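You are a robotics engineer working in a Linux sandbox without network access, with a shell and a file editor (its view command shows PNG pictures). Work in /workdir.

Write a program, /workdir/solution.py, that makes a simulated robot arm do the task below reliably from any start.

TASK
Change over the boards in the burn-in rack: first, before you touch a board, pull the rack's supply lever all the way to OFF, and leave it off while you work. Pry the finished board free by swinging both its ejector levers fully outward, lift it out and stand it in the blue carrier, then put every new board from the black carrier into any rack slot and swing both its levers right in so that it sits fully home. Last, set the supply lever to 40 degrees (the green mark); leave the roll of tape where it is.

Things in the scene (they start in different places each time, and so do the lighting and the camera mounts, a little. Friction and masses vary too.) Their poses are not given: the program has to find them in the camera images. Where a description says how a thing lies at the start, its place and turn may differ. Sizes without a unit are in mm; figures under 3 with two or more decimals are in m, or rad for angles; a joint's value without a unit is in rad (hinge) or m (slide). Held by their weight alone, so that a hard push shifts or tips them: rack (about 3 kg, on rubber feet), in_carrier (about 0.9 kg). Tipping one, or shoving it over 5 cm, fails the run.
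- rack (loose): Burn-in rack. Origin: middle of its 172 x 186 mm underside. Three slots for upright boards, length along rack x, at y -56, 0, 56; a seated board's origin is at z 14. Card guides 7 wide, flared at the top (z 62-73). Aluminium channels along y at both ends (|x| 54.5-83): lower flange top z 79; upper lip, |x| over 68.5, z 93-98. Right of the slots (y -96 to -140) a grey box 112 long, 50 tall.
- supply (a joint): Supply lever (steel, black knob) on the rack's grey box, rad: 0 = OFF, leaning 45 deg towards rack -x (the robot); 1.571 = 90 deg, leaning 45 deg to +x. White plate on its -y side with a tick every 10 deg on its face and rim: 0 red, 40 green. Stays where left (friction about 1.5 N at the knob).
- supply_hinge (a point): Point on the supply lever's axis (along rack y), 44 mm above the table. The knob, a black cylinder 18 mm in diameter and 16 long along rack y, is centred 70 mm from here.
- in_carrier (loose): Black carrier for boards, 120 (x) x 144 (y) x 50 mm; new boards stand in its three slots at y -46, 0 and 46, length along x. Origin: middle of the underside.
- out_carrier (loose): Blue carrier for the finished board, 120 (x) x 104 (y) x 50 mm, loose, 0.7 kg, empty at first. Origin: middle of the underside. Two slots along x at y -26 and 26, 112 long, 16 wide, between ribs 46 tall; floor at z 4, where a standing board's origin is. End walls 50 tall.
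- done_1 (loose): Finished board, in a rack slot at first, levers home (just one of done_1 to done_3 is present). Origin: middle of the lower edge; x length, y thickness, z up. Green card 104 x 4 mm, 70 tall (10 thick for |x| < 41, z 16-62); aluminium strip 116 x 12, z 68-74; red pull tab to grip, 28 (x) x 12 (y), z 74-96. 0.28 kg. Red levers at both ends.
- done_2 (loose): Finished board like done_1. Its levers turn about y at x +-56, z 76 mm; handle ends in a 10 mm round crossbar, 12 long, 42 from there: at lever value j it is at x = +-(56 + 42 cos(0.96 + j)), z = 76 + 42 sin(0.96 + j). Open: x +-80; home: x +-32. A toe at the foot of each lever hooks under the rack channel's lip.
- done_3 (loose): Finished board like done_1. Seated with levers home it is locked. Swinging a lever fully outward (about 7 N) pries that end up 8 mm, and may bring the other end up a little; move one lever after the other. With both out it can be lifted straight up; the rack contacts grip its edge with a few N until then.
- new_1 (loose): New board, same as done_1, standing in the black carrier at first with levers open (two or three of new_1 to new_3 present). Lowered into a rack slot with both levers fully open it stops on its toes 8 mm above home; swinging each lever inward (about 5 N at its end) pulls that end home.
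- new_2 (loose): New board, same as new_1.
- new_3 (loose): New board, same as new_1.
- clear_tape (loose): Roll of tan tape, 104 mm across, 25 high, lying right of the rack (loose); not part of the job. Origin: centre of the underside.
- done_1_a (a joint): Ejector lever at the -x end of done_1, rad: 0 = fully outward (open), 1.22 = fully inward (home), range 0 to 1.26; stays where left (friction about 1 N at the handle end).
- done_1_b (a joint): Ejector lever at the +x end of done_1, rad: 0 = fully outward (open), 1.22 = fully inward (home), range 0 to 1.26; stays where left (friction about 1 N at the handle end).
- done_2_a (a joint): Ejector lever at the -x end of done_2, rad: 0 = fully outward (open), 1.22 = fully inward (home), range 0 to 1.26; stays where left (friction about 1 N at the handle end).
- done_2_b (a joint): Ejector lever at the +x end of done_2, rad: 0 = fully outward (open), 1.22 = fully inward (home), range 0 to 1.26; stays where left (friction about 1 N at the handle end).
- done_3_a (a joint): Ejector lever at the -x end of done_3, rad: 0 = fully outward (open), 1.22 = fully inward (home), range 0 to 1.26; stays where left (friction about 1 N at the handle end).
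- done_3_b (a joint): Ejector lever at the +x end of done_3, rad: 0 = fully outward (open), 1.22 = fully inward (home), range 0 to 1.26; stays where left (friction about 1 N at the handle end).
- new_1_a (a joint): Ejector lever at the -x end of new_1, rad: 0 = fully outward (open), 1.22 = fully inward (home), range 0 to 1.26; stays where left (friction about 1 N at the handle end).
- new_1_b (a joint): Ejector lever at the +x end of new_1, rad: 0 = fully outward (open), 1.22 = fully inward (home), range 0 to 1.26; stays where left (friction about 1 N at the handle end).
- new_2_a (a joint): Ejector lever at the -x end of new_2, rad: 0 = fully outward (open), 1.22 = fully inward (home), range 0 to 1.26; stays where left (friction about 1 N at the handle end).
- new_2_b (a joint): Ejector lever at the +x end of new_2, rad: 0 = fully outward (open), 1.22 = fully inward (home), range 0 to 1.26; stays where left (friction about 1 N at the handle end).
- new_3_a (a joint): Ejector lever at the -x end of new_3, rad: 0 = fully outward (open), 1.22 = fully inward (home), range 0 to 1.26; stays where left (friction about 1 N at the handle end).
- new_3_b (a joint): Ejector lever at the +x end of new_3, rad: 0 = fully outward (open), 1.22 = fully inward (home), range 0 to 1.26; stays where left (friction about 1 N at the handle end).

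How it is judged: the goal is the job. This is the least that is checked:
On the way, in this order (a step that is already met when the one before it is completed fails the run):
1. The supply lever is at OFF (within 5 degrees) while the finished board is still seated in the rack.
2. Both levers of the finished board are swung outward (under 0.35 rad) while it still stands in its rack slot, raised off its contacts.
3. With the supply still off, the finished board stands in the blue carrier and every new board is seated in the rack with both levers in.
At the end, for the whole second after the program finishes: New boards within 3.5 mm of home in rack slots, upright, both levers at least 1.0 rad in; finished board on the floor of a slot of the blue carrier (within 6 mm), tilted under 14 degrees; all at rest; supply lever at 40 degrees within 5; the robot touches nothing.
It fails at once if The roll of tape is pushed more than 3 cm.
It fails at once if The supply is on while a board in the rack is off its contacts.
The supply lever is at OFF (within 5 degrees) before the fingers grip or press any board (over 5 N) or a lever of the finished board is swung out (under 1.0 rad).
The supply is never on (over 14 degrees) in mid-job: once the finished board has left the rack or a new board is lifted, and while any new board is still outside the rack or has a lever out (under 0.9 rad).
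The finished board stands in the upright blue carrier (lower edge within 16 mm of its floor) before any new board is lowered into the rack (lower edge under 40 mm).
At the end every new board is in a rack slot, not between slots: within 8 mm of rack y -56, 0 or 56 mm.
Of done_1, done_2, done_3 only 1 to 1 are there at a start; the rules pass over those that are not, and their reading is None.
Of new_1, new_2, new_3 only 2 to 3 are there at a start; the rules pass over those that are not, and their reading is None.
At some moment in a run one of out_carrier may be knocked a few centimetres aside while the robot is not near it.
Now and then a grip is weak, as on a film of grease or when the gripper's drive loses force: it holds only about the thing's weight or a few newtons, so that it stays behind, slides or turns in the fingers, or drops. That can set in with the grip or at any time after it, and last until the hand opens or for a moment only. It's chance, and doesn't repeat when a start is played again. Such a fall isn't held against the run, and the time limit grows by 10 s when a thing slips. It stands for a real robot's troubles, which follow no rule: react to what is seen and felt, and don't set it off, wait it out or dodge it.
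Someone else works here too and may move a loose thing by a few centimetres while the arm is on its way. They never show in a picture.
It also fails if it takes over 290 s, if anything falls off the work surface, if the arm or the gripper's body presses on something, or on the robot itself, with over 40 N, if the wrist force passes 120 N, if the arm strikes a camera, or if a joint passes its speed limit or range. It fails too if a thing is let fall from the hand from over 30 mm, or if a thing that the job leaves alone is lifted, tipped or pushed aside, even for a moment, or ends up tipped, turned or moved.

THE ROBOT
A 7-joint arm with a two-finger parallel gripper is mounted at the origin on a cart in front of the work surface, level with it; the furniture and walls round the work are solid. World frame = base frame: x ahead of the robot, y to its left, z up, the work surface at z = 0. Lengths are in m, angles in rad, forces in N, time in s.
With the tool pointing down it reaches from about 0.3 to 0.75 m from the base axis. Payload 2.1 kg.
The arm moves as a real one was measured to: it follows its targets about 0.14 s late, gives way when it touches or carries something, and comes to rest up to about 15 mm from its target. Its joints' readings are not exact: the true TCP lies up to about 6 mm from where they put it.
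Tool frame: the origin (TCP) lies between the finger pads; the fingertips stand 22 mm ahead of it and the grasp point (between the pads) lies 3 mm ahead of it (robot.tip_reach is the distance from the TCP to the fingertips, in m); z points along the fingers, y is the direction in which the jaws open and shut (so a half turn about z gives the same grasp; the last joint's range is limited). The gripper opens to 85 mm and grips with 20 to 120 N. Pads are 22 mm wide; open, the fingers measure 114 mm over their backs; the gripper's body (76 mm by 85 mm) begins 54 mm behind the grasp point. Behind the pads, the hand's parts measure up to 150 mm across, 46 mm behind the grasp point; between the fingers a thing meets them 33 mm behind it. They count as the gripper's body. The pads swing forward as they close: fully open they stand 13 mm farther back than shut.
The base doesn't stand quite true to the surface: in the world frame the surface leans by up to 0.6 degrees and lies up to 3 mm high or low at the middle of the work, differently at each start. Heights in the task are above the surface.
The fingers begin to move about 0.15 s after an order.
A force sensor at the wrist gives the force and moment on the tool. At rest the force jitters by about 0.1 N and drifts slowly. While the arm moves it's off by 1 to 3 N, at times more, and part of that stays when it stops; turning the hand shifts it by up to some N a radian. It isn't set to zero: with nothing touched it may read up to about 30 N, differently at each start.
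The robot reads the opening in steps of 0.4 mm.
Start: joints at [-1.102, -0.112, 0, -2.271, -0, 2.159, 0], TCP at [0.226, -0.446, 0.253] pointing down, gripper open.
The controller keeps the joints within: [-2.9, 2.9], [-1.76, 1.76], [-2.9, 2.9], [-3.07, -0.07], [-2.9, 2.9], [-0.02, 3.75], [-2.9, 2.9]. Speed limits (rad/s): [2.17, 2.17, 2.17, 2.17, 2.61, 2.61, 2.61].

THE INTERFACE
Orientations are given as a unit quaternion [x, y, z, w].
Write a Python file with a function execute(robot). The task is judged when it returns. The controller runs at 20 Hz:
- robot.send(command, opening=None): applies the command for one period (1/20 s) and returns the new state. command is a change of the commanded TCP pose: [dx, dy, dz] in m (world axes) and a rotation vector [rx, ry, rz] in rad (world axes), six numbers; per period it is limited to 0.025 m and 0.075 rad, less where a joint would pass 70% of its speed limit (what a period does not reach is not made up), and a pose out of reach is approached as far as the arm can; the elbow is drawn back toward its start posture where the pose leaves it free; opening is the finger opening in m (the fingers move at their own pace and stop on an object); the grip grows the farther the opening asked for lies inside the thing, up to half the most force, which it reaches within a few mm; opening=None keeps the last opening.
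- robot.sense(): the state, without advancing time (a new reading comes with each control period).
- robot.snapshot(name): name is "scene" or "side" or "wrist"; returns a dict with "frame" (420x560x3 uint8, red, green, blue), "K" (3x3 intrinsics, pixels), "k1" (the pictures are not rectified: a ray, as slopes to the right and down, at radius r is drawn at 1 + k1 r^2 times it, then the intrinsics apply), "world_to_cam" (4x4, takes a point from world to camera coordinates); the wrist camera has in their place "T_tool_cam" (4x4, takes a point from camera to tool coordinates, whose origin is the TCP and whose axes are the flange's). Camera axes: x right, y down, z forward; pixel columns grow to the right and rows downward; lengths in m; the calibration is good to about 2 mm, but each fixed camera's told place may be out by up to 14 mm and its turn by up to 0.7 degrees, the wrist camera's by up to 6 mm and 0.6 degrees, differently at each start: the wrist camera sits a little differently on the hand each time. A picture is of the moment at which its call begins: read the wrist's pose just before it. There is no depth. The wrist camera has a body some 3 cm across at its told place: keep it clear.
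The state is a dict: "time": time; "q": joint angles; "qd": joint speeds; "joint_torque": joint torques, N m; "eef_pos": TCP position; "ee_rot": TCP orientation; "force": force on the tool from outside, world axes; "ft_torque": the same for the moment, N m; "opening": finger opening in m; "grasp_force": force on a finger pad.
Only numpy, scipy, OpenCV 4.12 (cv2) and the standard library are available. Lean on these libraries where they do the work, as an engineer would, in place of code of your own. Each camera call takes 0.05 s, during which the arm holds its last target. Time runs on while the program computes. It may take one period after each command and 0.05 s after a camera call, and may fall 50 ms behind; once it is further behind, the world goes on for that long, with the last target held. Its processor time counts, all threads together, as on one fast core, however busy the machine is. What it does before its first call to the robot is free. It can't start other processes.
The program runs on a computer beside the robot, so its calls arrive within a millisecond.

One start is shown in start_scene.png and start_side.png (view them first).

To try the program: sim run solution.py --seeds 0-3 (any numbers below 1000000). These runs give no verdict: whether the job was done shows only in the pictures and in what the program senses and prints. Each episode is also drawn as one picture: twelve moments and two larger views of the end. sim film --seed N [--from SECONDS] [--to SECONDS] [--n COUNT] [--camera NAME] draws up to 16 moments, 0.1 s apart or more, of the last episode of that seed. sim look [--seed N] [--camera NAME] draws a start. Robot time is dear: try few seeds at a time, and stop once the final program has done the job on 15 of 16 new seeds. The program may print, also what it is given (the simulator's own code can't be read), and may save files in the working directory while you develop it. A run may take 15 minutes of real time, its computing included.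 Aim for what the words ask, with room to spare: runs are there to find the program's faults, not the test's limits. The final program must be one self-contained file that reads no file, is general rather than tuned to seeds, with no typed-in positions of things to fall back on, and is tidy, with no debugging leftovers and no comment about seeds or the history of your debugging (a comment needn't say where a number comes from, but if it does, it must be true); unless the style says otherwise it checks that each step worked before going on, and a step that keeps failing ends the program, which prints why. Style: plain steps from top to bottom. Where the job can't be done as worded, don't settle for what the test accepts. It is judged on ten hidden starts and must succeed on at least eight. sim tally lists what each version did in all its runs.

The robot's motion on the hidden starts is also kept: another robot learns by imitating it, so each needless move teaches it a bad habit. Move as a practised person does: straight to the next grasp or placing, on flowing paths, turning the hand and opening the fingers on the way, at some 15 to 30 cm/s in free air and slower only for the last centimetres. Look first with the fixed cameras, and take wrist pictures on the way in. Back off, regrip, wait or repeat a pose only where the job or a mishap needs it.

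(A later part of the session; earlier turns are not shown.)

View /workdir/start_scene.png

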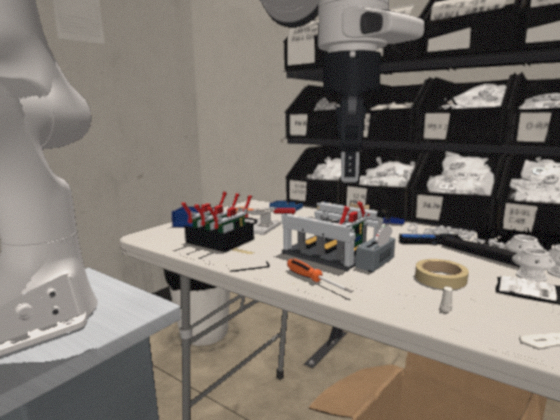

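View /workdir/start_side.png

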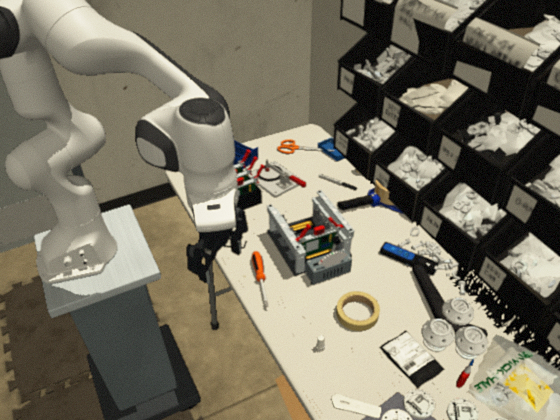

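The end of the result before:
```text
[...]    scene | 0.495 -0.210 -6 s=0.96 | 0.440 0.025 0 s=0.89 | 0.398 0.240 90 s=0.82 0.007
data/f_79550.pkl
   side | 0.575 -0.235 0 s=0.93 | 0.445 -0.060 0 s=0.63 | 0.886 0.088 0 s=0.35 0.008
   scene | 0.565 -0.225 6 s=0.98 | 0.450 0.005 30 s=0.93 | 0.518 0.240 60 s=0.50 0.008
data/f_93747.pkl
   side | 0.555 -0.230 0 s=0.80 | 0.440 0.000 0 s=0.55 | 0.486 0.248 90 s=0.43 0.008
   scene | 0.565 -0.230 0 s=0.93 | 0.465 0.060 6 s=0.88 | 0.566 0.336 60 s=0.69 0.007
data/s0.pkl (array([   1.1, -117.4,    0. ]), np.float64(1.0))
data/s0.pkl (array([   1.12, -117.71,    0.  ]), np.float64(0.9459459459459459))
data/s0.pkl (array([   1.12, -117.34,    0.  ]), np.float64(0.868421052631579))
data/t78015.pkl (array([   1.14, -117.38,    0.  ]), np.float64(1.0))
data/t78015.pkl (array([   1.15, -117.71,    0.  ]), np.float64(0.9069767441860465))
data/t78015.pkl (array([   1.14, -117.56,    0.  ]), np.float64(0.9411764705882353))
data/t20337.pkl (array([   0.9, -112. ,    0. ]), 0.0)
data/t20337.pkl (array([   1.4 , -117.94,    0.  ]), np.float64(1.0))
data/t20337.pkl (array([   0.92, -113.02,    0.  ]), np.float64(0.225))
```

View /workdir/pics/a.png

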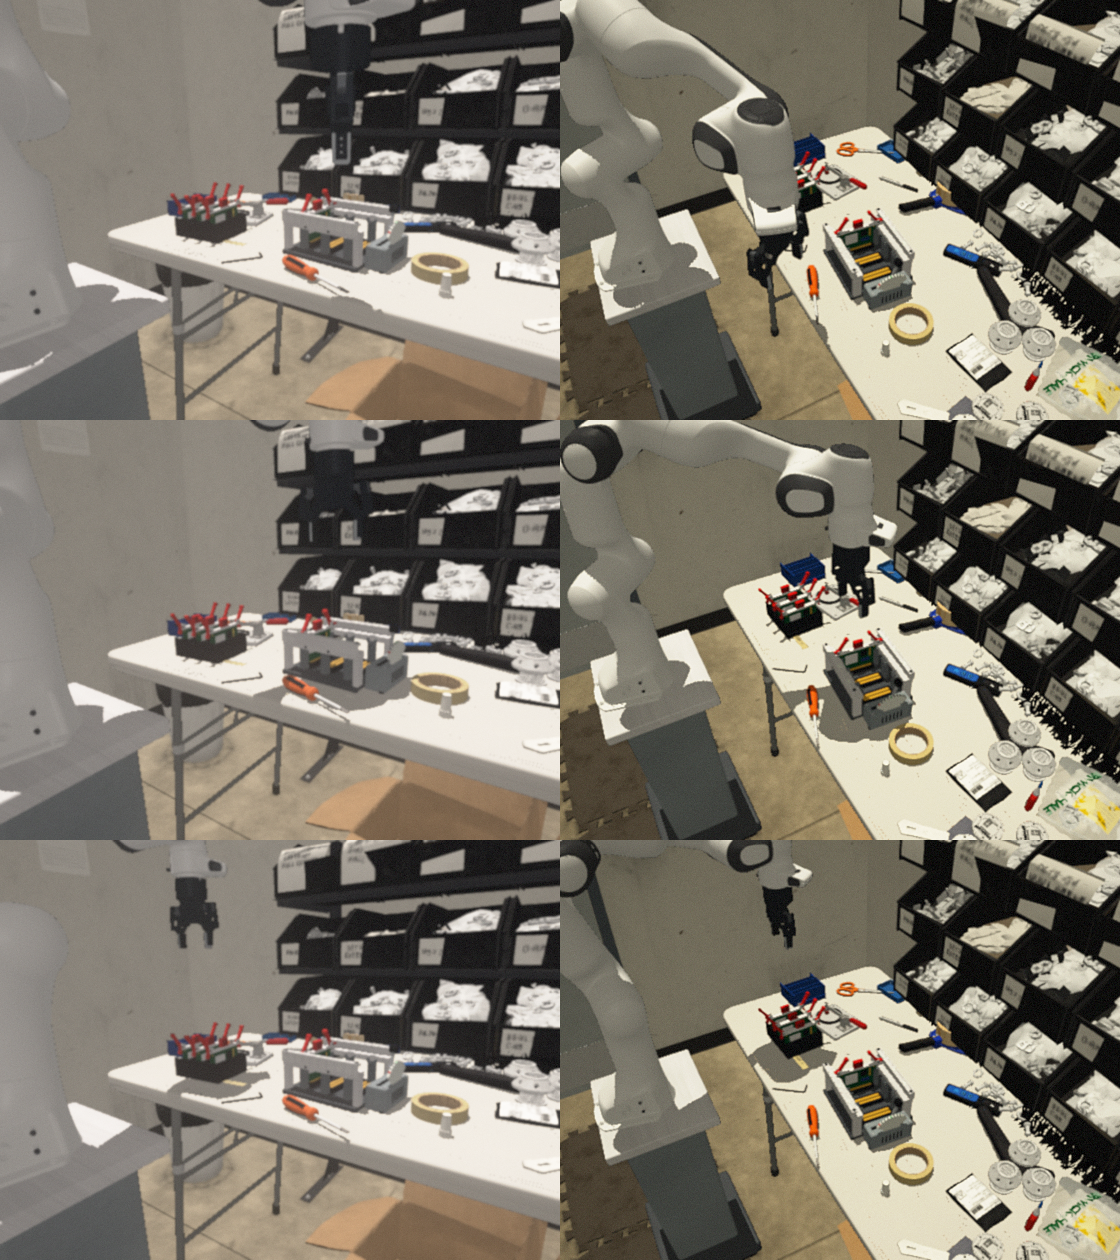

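```bash
cd /workdir; sed -i 's/^KNOB_Y = -118/KNOB_Y = -117.6/' dev/part1.py; cat > dev/part2.py <<'E'

# ---------------------------------------------------------------- the arm

# Link lengths (a, d, alpha in quarter turns), gains and dry friction of the arm's own servo.
LINKS = [(0, 0.333, 0), (0, 0, -1), (0, 0.316, 1), (0.0825, 0, 1), (-0.0825, 0.384, -1), (0, 0, 1), (0.088, 0, 1)]
FLANGE = 0.107
JOINT_STIFFNESS, FLANGE_STIFFNESS = np.diag([40, 30, 50, 25, 35, 25, 10]), np.diag([400] * 3 + [15] * 3)
JOINT_DAMPING, FLANGE_DAMPING = np.diag([4, 6, 5, 5, 3, 2, 1]), np.diag([37] * 3 + [2] * 3)
JOINT_FRICTION = np.array([0.92, 1.5, 0.75, 0.85, 1.1, 0.48, 0.38])
FEEDBACK = np.array([2, 2, 2, 1, 1, 1])
WINDUP = np.array([3 * MM] * 3 + [0.015] * 3)

FAST, MEDIUM, SLOW = 0.36, 0.20, 0.09    # top speeds of a move; its mean speed is about half


def jacobians(q, point):
    """The arm's Jacobians at a point and at the flange."""
    T, axes, origins = np.eye(4), [], []
    for (a, d, twist), angle in zip(LINKS, q):
        T = T @ matrix([a, 0, 0, twist * np.pi / 2, 0, 0]) @ matrix([0, 0, d, 0, 0, angle])
        axes.append(T[:3, 2])
        origins.append(T[:3, 3])
    return [np.hstack([np.cross(axes, p - np.array(origins)), axes]).T for p in (point, T[:3, 3] + FLANGE * T[:3, 2])]


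class Arm:
    """Follows a sum of overlapping minimum-jerk moves, making up for the arm's lag and friction."""

    def __init__(self, robot):
        self.robot = robot
        self.state = robot.sense()
        self.flip = matrix([0, 0, robot.tip_reach, np.pi, 0, 0])
        self.target = self.tcp()
        self.goal = self.pose()
        self.moves = []
        self.opening = None
        self.clock, self.last_time = 0.0, self.state["time"]
        self.integral, self.sliding = np.zeros(6), np.zeros(7)
        self.forces = [self.state["force"]] * 4
        self.tare()

    def tcp(self):
        T = np.eye(4)
        T[:3, :3], T[:3, 3] = Rotation.from_quat(self.state["ee_rot"]).as_matrix(), self.state["eef_pos"]
        return T

    def hand(self):
        return self.tcp() @ self.flip

    def pose(self):
        return pose_of(self.hand())

    def tare(self):
        self.zero = np.mean(self.forces, 0)

    def force(self):
        return np.mean(self.forces[-2:], 0) - self.zero

    def planned(self, ahead=0.0):
        pose = self.goal.copy()
        for start, duration, to_go in self.moves:
            u = np.clip((self.clock + ahead - start) / duration, 0, 1)
            pose -= to_go(u ** 3 * (10 - 15 * u + 6 * u * u))
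        return pose

    def keep_time(self):
        self.clock += min(self.state["time"] - self.last_time, 4 * PERIOD)
        self.last_time = self.state["time"]
        self.moves = [move for move in self.moves if self.clock < move[0] + move[1]]

    def step(self):
        self.state = self.robot.sense()
        self.keep_time()
        frames = [matrix(self.planned(k * PERIOD)) @ np.linalg.inv(self.flip) for k in (-0.5, 0, 0.5, 1.5, 2.5)]
        error = difference(frames[1], self.tcp())
        now, soon, later = (difference(frames[k], frames[j]) / PERIOD for k, j in ((2, 0), (3, 2), (4, 3)))

        J, J_flange = jacobians(self.state["q"], self.state["eef_pos"])
        inverse, actual = np.linalg.pinv(J), J @ self.state["qd"]
        wanted = inverse @ (later + 6 * error - actual) + self.state["qd"]
        self.sliding += (np.sign(wanted) - self.sliding) * np.minimum(1, np.abs(wanted) * PERIOD / 0.002)
        torque = (0.9 * JOINT_FRICTION * self.sliding
                  + (JOINT_DAMPING + J_flange.T @ FLANGE_DAMPING @ J_flange) @ inverse @ soon)
        self.integral += 2.5 * PERIOD * np.clip(error, -WINDUP, WINDUP)
        self.integral = np.clip(self.integral, -5 * WINDUP, 5 * WINDUP)
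        lead = (J @ np.linalg.solve(JOINT_STIFFNESS + J_flange.T @ FLANGE_STIFFNESS @ J_flange, torque)
                + 0.008 * (later - soon) / PERIOD + 0.08 * (now - actual)
                + FEEDBACK * np.clip(error, -3 * WINDUP, 3 * WINDUP) + self.integral)

        command = difference(frames[3], self.target) + lead
        command /= max(1, np.linalg.norm(command[:3]) / 0.024, np.linalg.norm(command[3:]) / 0.072)
        self.target[:3, 3] += command[:3]
        self.target[:3, :3] = cv2.Rodrigues(command[3:])[0] @ self.target[:3, :3]
        self.state = self.robot.send(command, self.opening)
        self.forces = self.forces[1:] + [self.state["force"]]
        self.keep_time()

    def start(self, *poses, speed=FAST):
        """Begin a move through the poses, on top of what is left of earlier moves."""
        path = np.array([self.goal, *poses])
        steps = np.diff(path, axis=0)
        lengths = np.maximum(np.linalg.norm(steps[:, :3], axis=1), 1e-5)
        length, turn = lengths.sum(), np.linalg.norm(steps[:, 3:], axis=1).sum()
        duration = max(1.875 * length / speed, np.sqrt(5.8 * length / 1.0), 1.875 * turn / 1.2, np.sqrt(turn), 0.3)
        to_go = make_interp_spline(np.r_[0, np.cumsum(lengths)] / length, path[-1] - path, k=min(2, len(poses)))
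        self.moves.append((self.clock, duration, to_go))
        self.goal = path[-1]

    def run(self, within=0.0, limit=25.0):
        """Move on until so many mm from the goal.  Stops, and returns False, at a force over the limit."""
        while self.moves and (not within or np.linalg.norm((self.goal - self.planned())[:3]) > within * MM):
            self.step()
            if np.linalg.norm(self.force()) > limit:
                self.halt()
                return False
        return True

    def go(self, *poses, speed=FAST, within=0.0):
        """A move through free air."""
        self.start(*poses, speed=speed)
        if not self.run(within):
            raise Failure("the hand ran into something")

    def settle(self, tolerance=0.7, limit=25.0, timeout=0.6):
        """Finish the move and close in on the goal to so many mm.  False if a force stops it."""
        if not self.run(limit=limit):
            return False
        for _ in range(int(timeout / PERIOD)):
            if np.linalg.norm((self.goal - self.pose())[:3]) < tolerance * MM:
                break
            self.step()
            if np.linalg.norm(self.force()) > limit:
                self.halt()
                return False
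        return True

    def halt(self):
        """Stay where the hand is now and stop pressing."""
        self.moves, self.goal = [], np.r_[self.pose()[:3], self.planned()[3:]]
        self.integral *= 0.3

    def set_fingers(self, opening):
        """Open or shut the fingers and wait until they have arrived or stopped."""
        self.opening = opening
        readings = []
        while len(readings) < 30:
            self.step()
            readings.append(self.state["opening"])
            if abs(readings[-1] - opening) < 3 * MM or len(readings) > 5 and np.ptp(readings[-3:]) < 0.5 * MM:
                break

E
cat > dev/part3.py <<'E'

# ---------------------------------------------------------------- looking

TABLE_MIDDLE, TABLE_SPAN = (0.55, 0.0), 0.45    # the stretch of table within the arm's reach
FACING_YAWS = np.radians(np.arange(-36, 37, 6))
POSE_SPREAD = [6 * MM, 6 * MM, 4 * MM, 0.008, 0.008, 0.06]


class Cell:
    """The arm, and what is known of the things round it."""

    def __init__(self, robot):
        self.robot, self.arm = robot, Arm(robot)
        self.hand_to_camera = None
        self.rack = None     # pose
        self.slots = {}      # rack slot -> (height, lever value) of the board in it
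        self.held = None     # state, in the hand's frame, of the board in the fingers

    def fixed_view(self, name):
        shot = self.robot.snapshot(name)
        return View(shot, shot["world_to_cam"])

    def wrist_view(self):
        self.arm.state = self.robot.sense()
        view = View(self.robot.snapshot("wrist"), self.hand_to_camera @ np.linalg.inv(self.arm.hand()))
        view.pose = self.arm.pose()
        view.hide(placed(view.pose, hand_model(self.arm.state["opening"])))
        return view

    def board_in(self, slot):
        height, value = self.slots[slot]
        return np.r_[shifted(self.rack, 0, slot, height), value, value]

    def levelled(self, pose):
        """The pose with the table's slight lean, as the rack shows it."""
        return np.r_[pose[:3], pose_of(matrix(self.rack) @ matrix([0, 0, 0, 0, 0, pose[5] - self.rack[5]]))[3:5], pose[5]]


def calibrate_wrist_camera(cell):
    """Find how the camera sits on the hand from where it sees the open finger pads."""
    shot = cell.robot.snapshot("wrist")
    view = View(shot, np.linalg.inv(shot["T_tool_cam"]) @ cell.arm.flip)
    pads = pad_model(cell.arm.state["opening"])
    offset, quality = view.fit(lambda x: placed(x, pads), np.zeros(6), [4 * MM] * 3 + [0.005] * 3, (18, 12, 6, 3, 3))
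    if quality < 0.5:
        raise Failure("the wrist camera does not see the finger pads")
    cell.hand_to_camera = view.to_camera @ matrix(offset)


def search_rack(view, centre, span, cell_size):
    """The best (pose, score, slot) for the rack with the finished board in one of its slots."""
    found = [(*view.search(GOLD_MARKS + board_marks(LEVER_HOME, slot, SEATED_Z), (*centre[:2], 0), span,
                           FACING_YAWS, cell_size), slot) for slot in RACK_SLOTS]
    return max(found, key=lambda result: result[1])


def see_rack(cell, view):
    """Update the rack's pose from a wrist picture; it may have been moved since the last one."""
    def model(x):
        boards = [part for slot, (height, value) in cell.slots.items()
                  for _, part in board_model([0, slot * MM, height * MM, 0, 0, 0, value, value])]
        return placed(x, RACK + [(None, part) for part in boards])

    pose, quality = view.fit(model, cell.rack, POSE_SPREAD)
    if quality < 0.6:
        marks = GOLD_MARKS + [mark for slot, (height, value) in cell.slots.items()
                              for mark in board_marks(value, slot, height)]
        guess, _ = view.search(marks, cell.rack, 0.045, cell.rack[5] + np.radians(np.arange(-15, 16, 2.5)), 2 * MM)
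        pose, quality = max((pose, quality), view.fit(model, cell.levelled(guess), POSE_SPREAD), key=lambda r: r[1])
    if quality < 0.45:
        raise Failure("the wrist camera does not find the rack")
    cell.rack = pose


def see_supply(cell, view):
    """The supply lever's angle."""
    def model(angle):
        x, z = knob_point(angle[0])
        return placed(shifted(cell.rack, x, KNOB_Y, z), [("dark", KNOB)])

    def brightness(angle):
        return -sample(view.colour("dark")[1], view.project(model([angle])[0][1] * 0.8 + 0.2 * model([angle])[0][1].mean(0)), -255).mean()

    guess = min(np.radians(np.arange(0, 91, 3)), key=brightness)
    angle, quality = view.fit(model, [guess], [0.05], (6, 3))
    return angle[0] if quality > 0.4 else None


def see_blue_carrier(cell, view, near, span):
    """The blue carrier's pose, turned so that the hand needs the least turn; None if it is not seen."""
    guess, score = view.search(BLUE_MARKS, (*near[:2], 0), span, np.radians(np.arange(-90, 90, 7.5)), 3 * MM)
    fits = [view.fit(lambda x: placed(x, BLUE_CARRIER), cell.levelled(guess + [0, 0, 0, 0, 0, turn]),
                     [8 * MM, 8 * MM, 4 * MM, 0.004, 0.004, 0.1], (14, 8, 4, 3)) for turn in (0, np.pi / 2)]
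    pose, quality = max(fits, key=lambda result: result[1])
    if quality < 0.5:
        return None
    return cell.levelled(np.r_[pose[:5], (pose[5] - near[5] + np.pi / 2) % np.pi - np.pi / 2 + near[5]])


def see_board(view, state, place=4 * MM, height=3 * MM, lever=0.03):
    """Fit a standing board near the given state."""
    return view.fit(board_model, state, [place, place, height, 0.004, 0.004, 0.05, lever, lever])


def see_new_boards(cell, view, near):
    """The boards standing in the black carrier, from right to left."""
    boards = []
    for _ in range(3):
        guess, score = view.search(board_marks(0), (*near[:2], CARRIER_FLOOR_Z * MM), 0.13,
                                   near[5] + np.radians(np.arange(-24, 25, 3)))
        if score < 0.6:
            break
        state, quality = see_board(view, np.r_[cell.levelled(guess), 0, 0])
        view.hide(board_model(state))
        if quality > 0.55:
            boards.append(state)
    return sorted(boards, key=lambda state: state[1])


def see_held_board(cell, view):
    """Update how the board sits in the fingers and hide it in the view.  False if it is not there."""
    def model(x):
        return placed(view.pose, board_model(x))

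    state, quality = view.fit(model, cell.held, [1.5 * MM, 0.5 * MM, 1.5 * MM, 0, 0.01, 0.003, 0.02, 0], (12, 6, 3, 3))
    if quality < 0.5:
        return False
    cell.held = state
    view.hide(model(state))
    return True


# ---------------------------------------------------------------- levers

GRIP_Z = 73          # fingertips above a held board's lower edge
CARRY_Z = 140        # a carried board's lower edge above the table
OVER_LEVERS_Z = 150  # fingertips clear of the levers of any standing board
READY = 0.032        # finger opening round a pull tab


def hop(arm, frame, x, y, z, over, within=3):
    """Go up to the height `over`, across, and down to (x, y, z) of a frame."""
    here = apply(np.linalg.inv(matrix(frame)), arm.goal[:3]) / MM
    if here[2] < over - 2:
        arm.go(shifted(frame, here[0], here[1], over + 6), within=0.45 * (over + 6 - here[2]))
    arm.go(shifted(frame, x, y, over + 6), within=12)
    arm.go(shifted(frame, x, y, z), speed=MEDIUM, within=within)


def knob_push(angle, side):
    """Where the fingertips are, in the rack's frame, when they touch the knob from a side."""
    x, z = knob_point(angle)
    return x + side * (9 + PAD_HALF_WIDTH), KNOB_Y, z - 5


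def push_supply(cell, start, end):
    arm, side = cell.arm, np.sign(start - end)
    x, y, z = knob_push(start, side)
    hop(arm, cell.rack, x + 7 * side, y, z, OVER_LEVERS_Z)
    arm.tare()
    arm.start(*[shifted(cell.rack, *knob_push(angle, side)) for angle in np.linspace(start, end, 8)], speed=0.13)
    arm.settle(limit=7)


def crossbar_push(side, value, outward):
    """Where the fingertips are, in a board's frame, when they touch a lever's crossbar."""
    x, z = lever_point(side, value)
    return x + side * (5 + PAD_HALF_WIDTH) * (-1 if outward else 1), z - 5


def swing_lever(cell, slot, side, values, heights):
    """Push a lever from one value to another while its end of the board goes from one height to another."""
    arm, path = cell.arm, []
    for value, height in zip(np.linspace(*values, 8), np.linspace(*heights, 8)):
        x, z = crossbar_push(side, value, outward=values[1] < values[0])
        path.append(shifted(cell.rack, x, slot, height + z))
    arm.start(*path, speed=SLOW)
    arm.settle(tolerance=1.0, limit=13, timeout=1.0)


# ---------------------------------------------------------------- boards

def hand_for(cell, board_pose):
    """The hand's pose that puts the held board at a pose."""
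    pose = pose_of(matrix(board_pose) @ np.linalg.inv(matrix(cell.held)))
    pose[5] = board_pose[5] + (pose[5] - board_pose[5] + np.pi) % (2 * np.pi) - np.pi
    return pose


def take_board(cell, board):
    """Grip a standing board's tab from just above it and lift it clear."""
    arm = cell.arm
    arm.tare()
    arm.start(shifted(cell.levelled(board), z=GRIP_Z), speed=0.15)
    if not arm.settle(limit=10):
        raise Failure("the fingers hit the board")
    arm.set_fingers(0.0)
    held = pose_of(np.linalg.inv(arm.hand()) @ matrix(board))
    cell.held = np.r_[held * [1, 0, 1, 0, 1, 0], board[6:8]]
    see_held_board(cell, cell.wrist_view())
    arm.start(shifted(arm.goal, z=CARRY_Z + 8 - board[2] / MM), speed=0.26)
    if not arm.run(within=30, limit=20):
        raise Failure("the board is stuck")
    if not see_held_board(cell, cell.wrist_view()):
        raise Failure("the board is not in the fingers")


def lower_board(cell, place):
    """Lower the held board straight into a slot; returns how many mm above the place it stopped."""
    arm = cell.arm
    arm.tare()
    arm.start(hand_for(cell, shifted(place, z=10)), speed=0.14)
    if arm.run(within=6, limit=8):
        arm.start(hand_for(cell, shifted(place, z=-2)), speed=0.04)
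        arm.settle(limit=10, timeout=0.3)
    return (np.linalg.inv(matrix(place)) @ arm.hand() @ matrix(cell.held))[2, 3] / MM


def let_go(cell):
    cell.arm.halt()
    cell.arm.set_fingers(0.024)
    cell.held = None


# ---------------------------------------------------------------- the job

def execute(robot):
    try:
        job(Cell(robot))
    except Failure as failure:
        print("Stopped:", failure)


def job(cell):
    arm = cell.arm
    side = cell.fixed_view("side")
    calibrate_wrist_camera(cell)
    rough, score, slot = search_rack(side, TABLE_MIDDLE, TABLE_SPAN, 5 * MM)
    arm.opening = 0.0
    arm.go(shifted(rough, 35, -75, 195), within=25)
    view = cell.wrist_view()
    cell.rack, score, slot = search_rack(view, rough, 0.08, 2.5 * MM)
    cell.slots = {slot: (SEATED_Z, LEVER_HOME)}
    see_rack(cell, view)
    angle = see_supply(cell, view)
    push_supply(cell, angle, -0.05)

    view = cell.fixed_view("side")
    view.hide(placed(cell.rack, [(None, grid((-90, 90), (-100, 100), (0, 135)))]))
    blue, score = view.search(BLUE_MARKS, (*TABLE_MIDDLE, 0), TABLE_SPAN, np.radians(np.arange(-90, 90, 30)), 8 * MM)
    black, score = view.search(board_marks(0), (*TABLE_MIDDLE, 0.004), TABLE_SPAN, FACING_YAWS, 5 * MM)
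    blue[5] = 0

    arm.go(shifted(arm.goal, 10, 0, 70), within=35)
    arm.go(shifted(cell.rack, 0, slot, 165), within=15)
    view = cell.wrist_view()
    see_rack(cell, view)
    see_supply(cell, view)
    arm.go(shifted(cell.rack, 0, slot, SEATED_Z + 105), speed=MEDIUM, within=2)
    arm.tare()
    swing_lever(cell, slot, -1, (LEVER_HOME, -0.03), (SEATED_Z, ON_TOES_Z))
    arm.go(shifted(cell.rack, 0, slot, SEATED_Z + 107), speed=MEDIUM, within=5)
    swing_lever(cell, slot, 1, (LEVER_HOME, -0.03), (SEATED_Z + 2, ON_TOES_Z))
    cell.slots[slot] = (ON_TOES_Z, 0)
    arm.opening = READY
    arm.go(shifted(cell.rack, 0, slot, ON_TOES_Z + 108), speed=MEDIUM, within=3)
    board, quality = see_board(cell.wrist_view(), cell.board_in(slot), 2 * MM, 2 * MM, 0.1)
    take_board(cell, board)
    cell.slots = {}

    arm.go(hand_for(cell, shifted(np.r_[blue[:5], 0], z=CARRY_Z + 8)), within=140)
    view = cell.wrist_view()
    see_held_board(cell, view)
    blue = see_blue_carrier(cell, view, blue, 0.1)
    y = max(BLUE_SLOTS, key=lambda y: np.linalg.norm((shifted(blue, y=y) - black)[:2]))
    arm.go(hand_for(cell, shifted(blue, y=y, z=CARRY_Z + 8)), within=20)
    arm.go(hand_for(cell, shifted(blue, y=y, z=70)), within=25)
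    view = cell.wrist_view()
    see_held_board(cell, view)
    blue = see_blue_carrier(cell, view, blue, 0.05)
    arm.go(hand_for(cell, shifted(blue, y=y, z=62)), within=3)
    lower_board(cell, shifted(blue, y=y, z=CARRIER_FLOOR_Z))
    let_go(cell)
    arm.opening = READY

    for slot in RACK_SLOTS:
        arm.go(np.r_[arm.goal[:2], 0.2, arm.goal[3:]], within=55)
        arm.go(shifted(black, 10, 0, 210), within=40)
        boards = see_new_boards(cell, cell.wrist_view(), black)
        board = boards[0]
        arm.go(shifted(cell.levelled(board), z=150), within=15)
        board, quality = see_board(cell.wrist_view(), board)
        arm.go(shifted(cell.levelled(board), z=110), within=20)
        take_board(cell, board)
        arm.go(hand_for(cell, shifted(cell.rack, 0, slot, CARRY_Z + 8)), within=25)
        arm.go(hand_for(cell, shifted(cell.rack, 0, slot, 108)), within=10)
        view = cell.wrist_view()
        see_held_board(cell, view)
        see_rack(cell, view)
        arm.go(hand_for(cell, shifted(cell.rack, 0, slot, 95)), within=3)
        lower_board(cell, shifted(cell.rack, 0, slot, ON_TOES_Z))
        let_go(cell)
        cell.slots[slot] = (ON_TOES_Z, 0)
        see_board(cell.wrist_view(), cell.board_in(slot), 2 * MM, 2 * MM, 0.1)
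        arm.go(shifted(arm.goal, z=40), within=15)
        arm.opening = 0.0
        for s in SIDES:
            x, z = crossbar_push(s, 0, False)
            hop(arm, cell.rack, x + 7 * s, slot, ON_TOES_Z + z, OVER_LEVERS_Z)
            arm.tare()
            swing_lever(cell, slot, s, (0, 1.26), (ON_TOES_Z, SEATED_Z))
            arm.go(shifted(arm.goal, 4 * s, 0, 10), within=8)
        cell.slots[slot] = (SEATED_Z, LEVER_HOME)
        arm.go(shifted(arm.goal, z=50), within=20)
        see_board(cell.wrist_view(), cell.board_in(slot), 2 * MM, 2 * MM, 0.1)
        arm.opening = READY
        if len(boards) == 1:
            break
        black = boards[1][:6] * [1, 1, 0, 0, 0, 1]
    arm.opening = 0.0
    push_supply(cell, 0, SUPPLY_SETTING)
    arm.go(shifted(arm.goal, -6, 0, 15), within=10)
    arm.opening = 0.07
    arm.go(shifted(arm.goal, 20, 0, 60))
    see_supply(cell, cell.wrist_view())
E
cat > dev/wrap.py <<'E'

# ======== development wrapper
import pickle as _pk, sys as _sys, time as _time, traceback as _tb
np.set_printoptions(precision=2,suppress=True,linewidth=170)
_L=dict(steps=[],fits=[],views=[],txt=[]);_arm=[None]
def _say(*a): _L['txt'].append(f"{_arm[0].state['time']:6.2f} "+' '.join(str(x) for x in a))
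def _fmt(x):
    x=np.array(x,float)
    return f'{x[:3]*1e3} {np.degrees(x[3:6])} {x[6:]}' if len(x)>=6 else str(np.degrees(x))
def _caller():
    f=_sys._getframe(2)
    while f.f_code.co_name.startswith('<'):f=f.f_back
    return f.f_code.co_name+'<'+f.f_back.f_code.co_name
def _patch():
    i0,s0,f0,q0,v0=Arm.__init__,Arm.step,View.fit,View.search,View.__init__
    def init(s,r): _arm[0]=s;i0(s,r)
    def step(s):
        s0(s);_L['steps'].append((s.state,s.planned(),s.pose(),s.force()))
    def vinit(s,shot,tc):
        v0(s,shot,tc);s.n=len(_L['views']);_L['views'].append((shot,tc,_arm[0].state))
    def fit(s,model,start,*a,**k):
        x,q=f0(s,model,start,*a,**k);_L['fits'].append((s.n,model(x),s.hidden.copy(),_caller(),x,q));_L['txt'].append((_arm[0].state['time'],f'#{len(_L["fits"])-1} v{s.n} {_caller()} q={q:.2f}',x));return x,q
    def search(s,*a,**k):
        x,q=q0(s,*a,**k);_L['txt'].append((_arm[0].state['time'],f'   v{s.n} search {_caller()} s={q:.2f}',x));return x,q
    Arm.__init__,Arm.step,View.fit,View.search,View.__init__=init,step,fit,search,vinit
    g=globals()
    for name in _TRACE:
        if name in g:
            def mk(fn,name):
                def w(*a,**k):
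                    _say('>>',name);r=fn(*a,**k);_say('<<',name,'' if r is None else r,'F',_arm[0].force(),'err',(_arm[0].goal-_arm[0].pose())[:3]*1e3);return r
                return w
            g[name]=mk(g[name],name)
_TRACE='push_supply swing_lever take_board lower_board let_go'.split()
_execute=execute
def execute(robot):
    _patch();_L['cell']=None
    try:_execute(robot)
    except Exception as e:
        print(_tb.format_exc()[-900:])
    finally:
        key=int(abs(_L['views'][0][1][0,3])*1e7)%100000;print('key',key)
        _L['txt']=[t if isinstance(t,str) else f'{t[0]:6.2f} {t[1]} {_fmt(t[2])}' for t in _L['txt']]
        _pk.dump(_L,open(f'/workdir/data/r{key}.pkl','wb'));open(f'/workdir/data/r{key}.txt','w').write('\n'.join(_L['txt'])+'\n')
E
cat > dev/build.sh <<'E'
cd /workdir; cat dev/part1.py dev/part2.py dev/part3.py > solution.py; cat solution.py dev/wrap.py > dev/trial.py
E
sh dev/build.sh
cat > dev/a.py <<'E'
import sys;sys.path.insert(0,'/workdir')
from surr import Surr
from solution import *
from plot import plot
r=Surr();a=Arm(r);L=[];s0=a.step
def st():s0();L.append((a.clock,*((a.planned()-a.pose())*[1e3,1e3,1e3,57,57,57])))
a.step=st
for g,w in [((.5,-.33,.25,0),25),((.57,-.38,.10,0),3),((.48,-.39,.1,0),0),((.52,-.27,.17,0),10),((.52,-.27,.12,0),0),((.46,-.275,.128,0),0),((.58,-.265,.128,0),0),((.45,.2,.22,1.5),20),((.452,.198,.1,1.5),0),((.44,-.03,.19,0),0)]:
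    a.go(np.r_[g[:3],0,0,g[3]],within=w)
L=np.array(L);print(L[-1,0],np.abs(L[:,1:]).max(0),L[:,1:].std(0))
E
python3 dev/a.py; sim run dev/trial.py --seeds 0; cat data/r21729.txt
```

```text
11.100000000000023 [2.53622753 2.60046192 3.91648164 0.43995136 0.1954041  0.71892097] [0.90516966 1.03149376 1.1872406  0.10417136 0.05981371 0.34164946]
seed 0: ran (12.0 s)
  peaks (forces smoothed over 0.04 s; joint_speed as a share of its limit): {'wrist_N': 17.54, 'joint_speed': 0.43}
  printed:
    Stopped: the board is not in the fingers
    key 21729
seed 0 drawn, picture: /workdir/pics/film_31_0.png
1 run
  0.00 #0 v1 calibrate_wrist_camera<job q=0.91 [4.03 1.5  2.82] [-0.23 -0.03  0.22] []
  0.00    v0 search search_rack<job s=0.44 [ 505. -200.    0.] [ 0.  0. -6.] []
  0.00    v0 search search_rack<job s=0.59 [ 495. -260.    0.] [ 0.  0. -6.] []
  0.00    v0 search search_rack<job s=0.73 [ 490. -310.    0.] [ 0.  0. -6.] []
  1.20    v2 search search_rack<job s=0.42 [ 495.  -312.5    0. ] [ 0.  0. -6.] []
  1.20    v2 search search_rack<job s=0.75 [ 502.5 -257.5    0. ] [ 0.  0. -6.] []
  1.20    v2 search search_rack<job s=0.92 [ 497.5 -315.     0. ] [ 0.  0. -6.] []
  1.20 #1 v2 see_rack<job q=0.93 [ 497.83 -312.45    0.67] [ 0.17  0.24 -5.9 ] []
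  1.20 #2 v2 see_supply<job q=0.88 [64.03]
  1.20 >> push_supply
  3.95 << push_supply  F [ 5.99 -0.9   3.13] err [-2.57  0.35 -1.12]
  3.95    v3 search job<execute s=0.68 [574. 264.   0.] [0. 0. 0.] []
  3.95    v3 search job<execute s=0.86 [440.  30.   4.] [ 0.  0. 30.] []
  5.10 #3 v4 see_rack<job q=0.80 [ 497.75 -312.88    1.41] [-0.14  0.23 -6.03] []
  5.10 #4 v4 see_supply<job q=0.00 [0.]
  5.55 >> swing_lever
  6.70 << swing_lever  F [ 7.38 -0.22 11.44] err [0. 0. 0.]
  7.15 >> swing_lever
  8.10 << swing_lever  F [-7.84  2.33 12.69] err [0. 0. 0.]
  8.55 #5 v5 see_board<job q=0.49 [ 506.78 -255.25   23.4 ] [-0.13  0.28 -5.08] [-0.  0.]
  8.55 >> take_board
 10.05 #6 v6 see_held_board<take_board q=0.21 [ -0.43  -0.57 -72.1 ] [ 0.   -0.07  0.1 ] [-0.  0.]
 10.65 #7 v7 see_held_board<take_board q=0.18 [ -1.18  -0.32 -72.48] [ 0.   -0.23  0.06] [-0.  0.]
```

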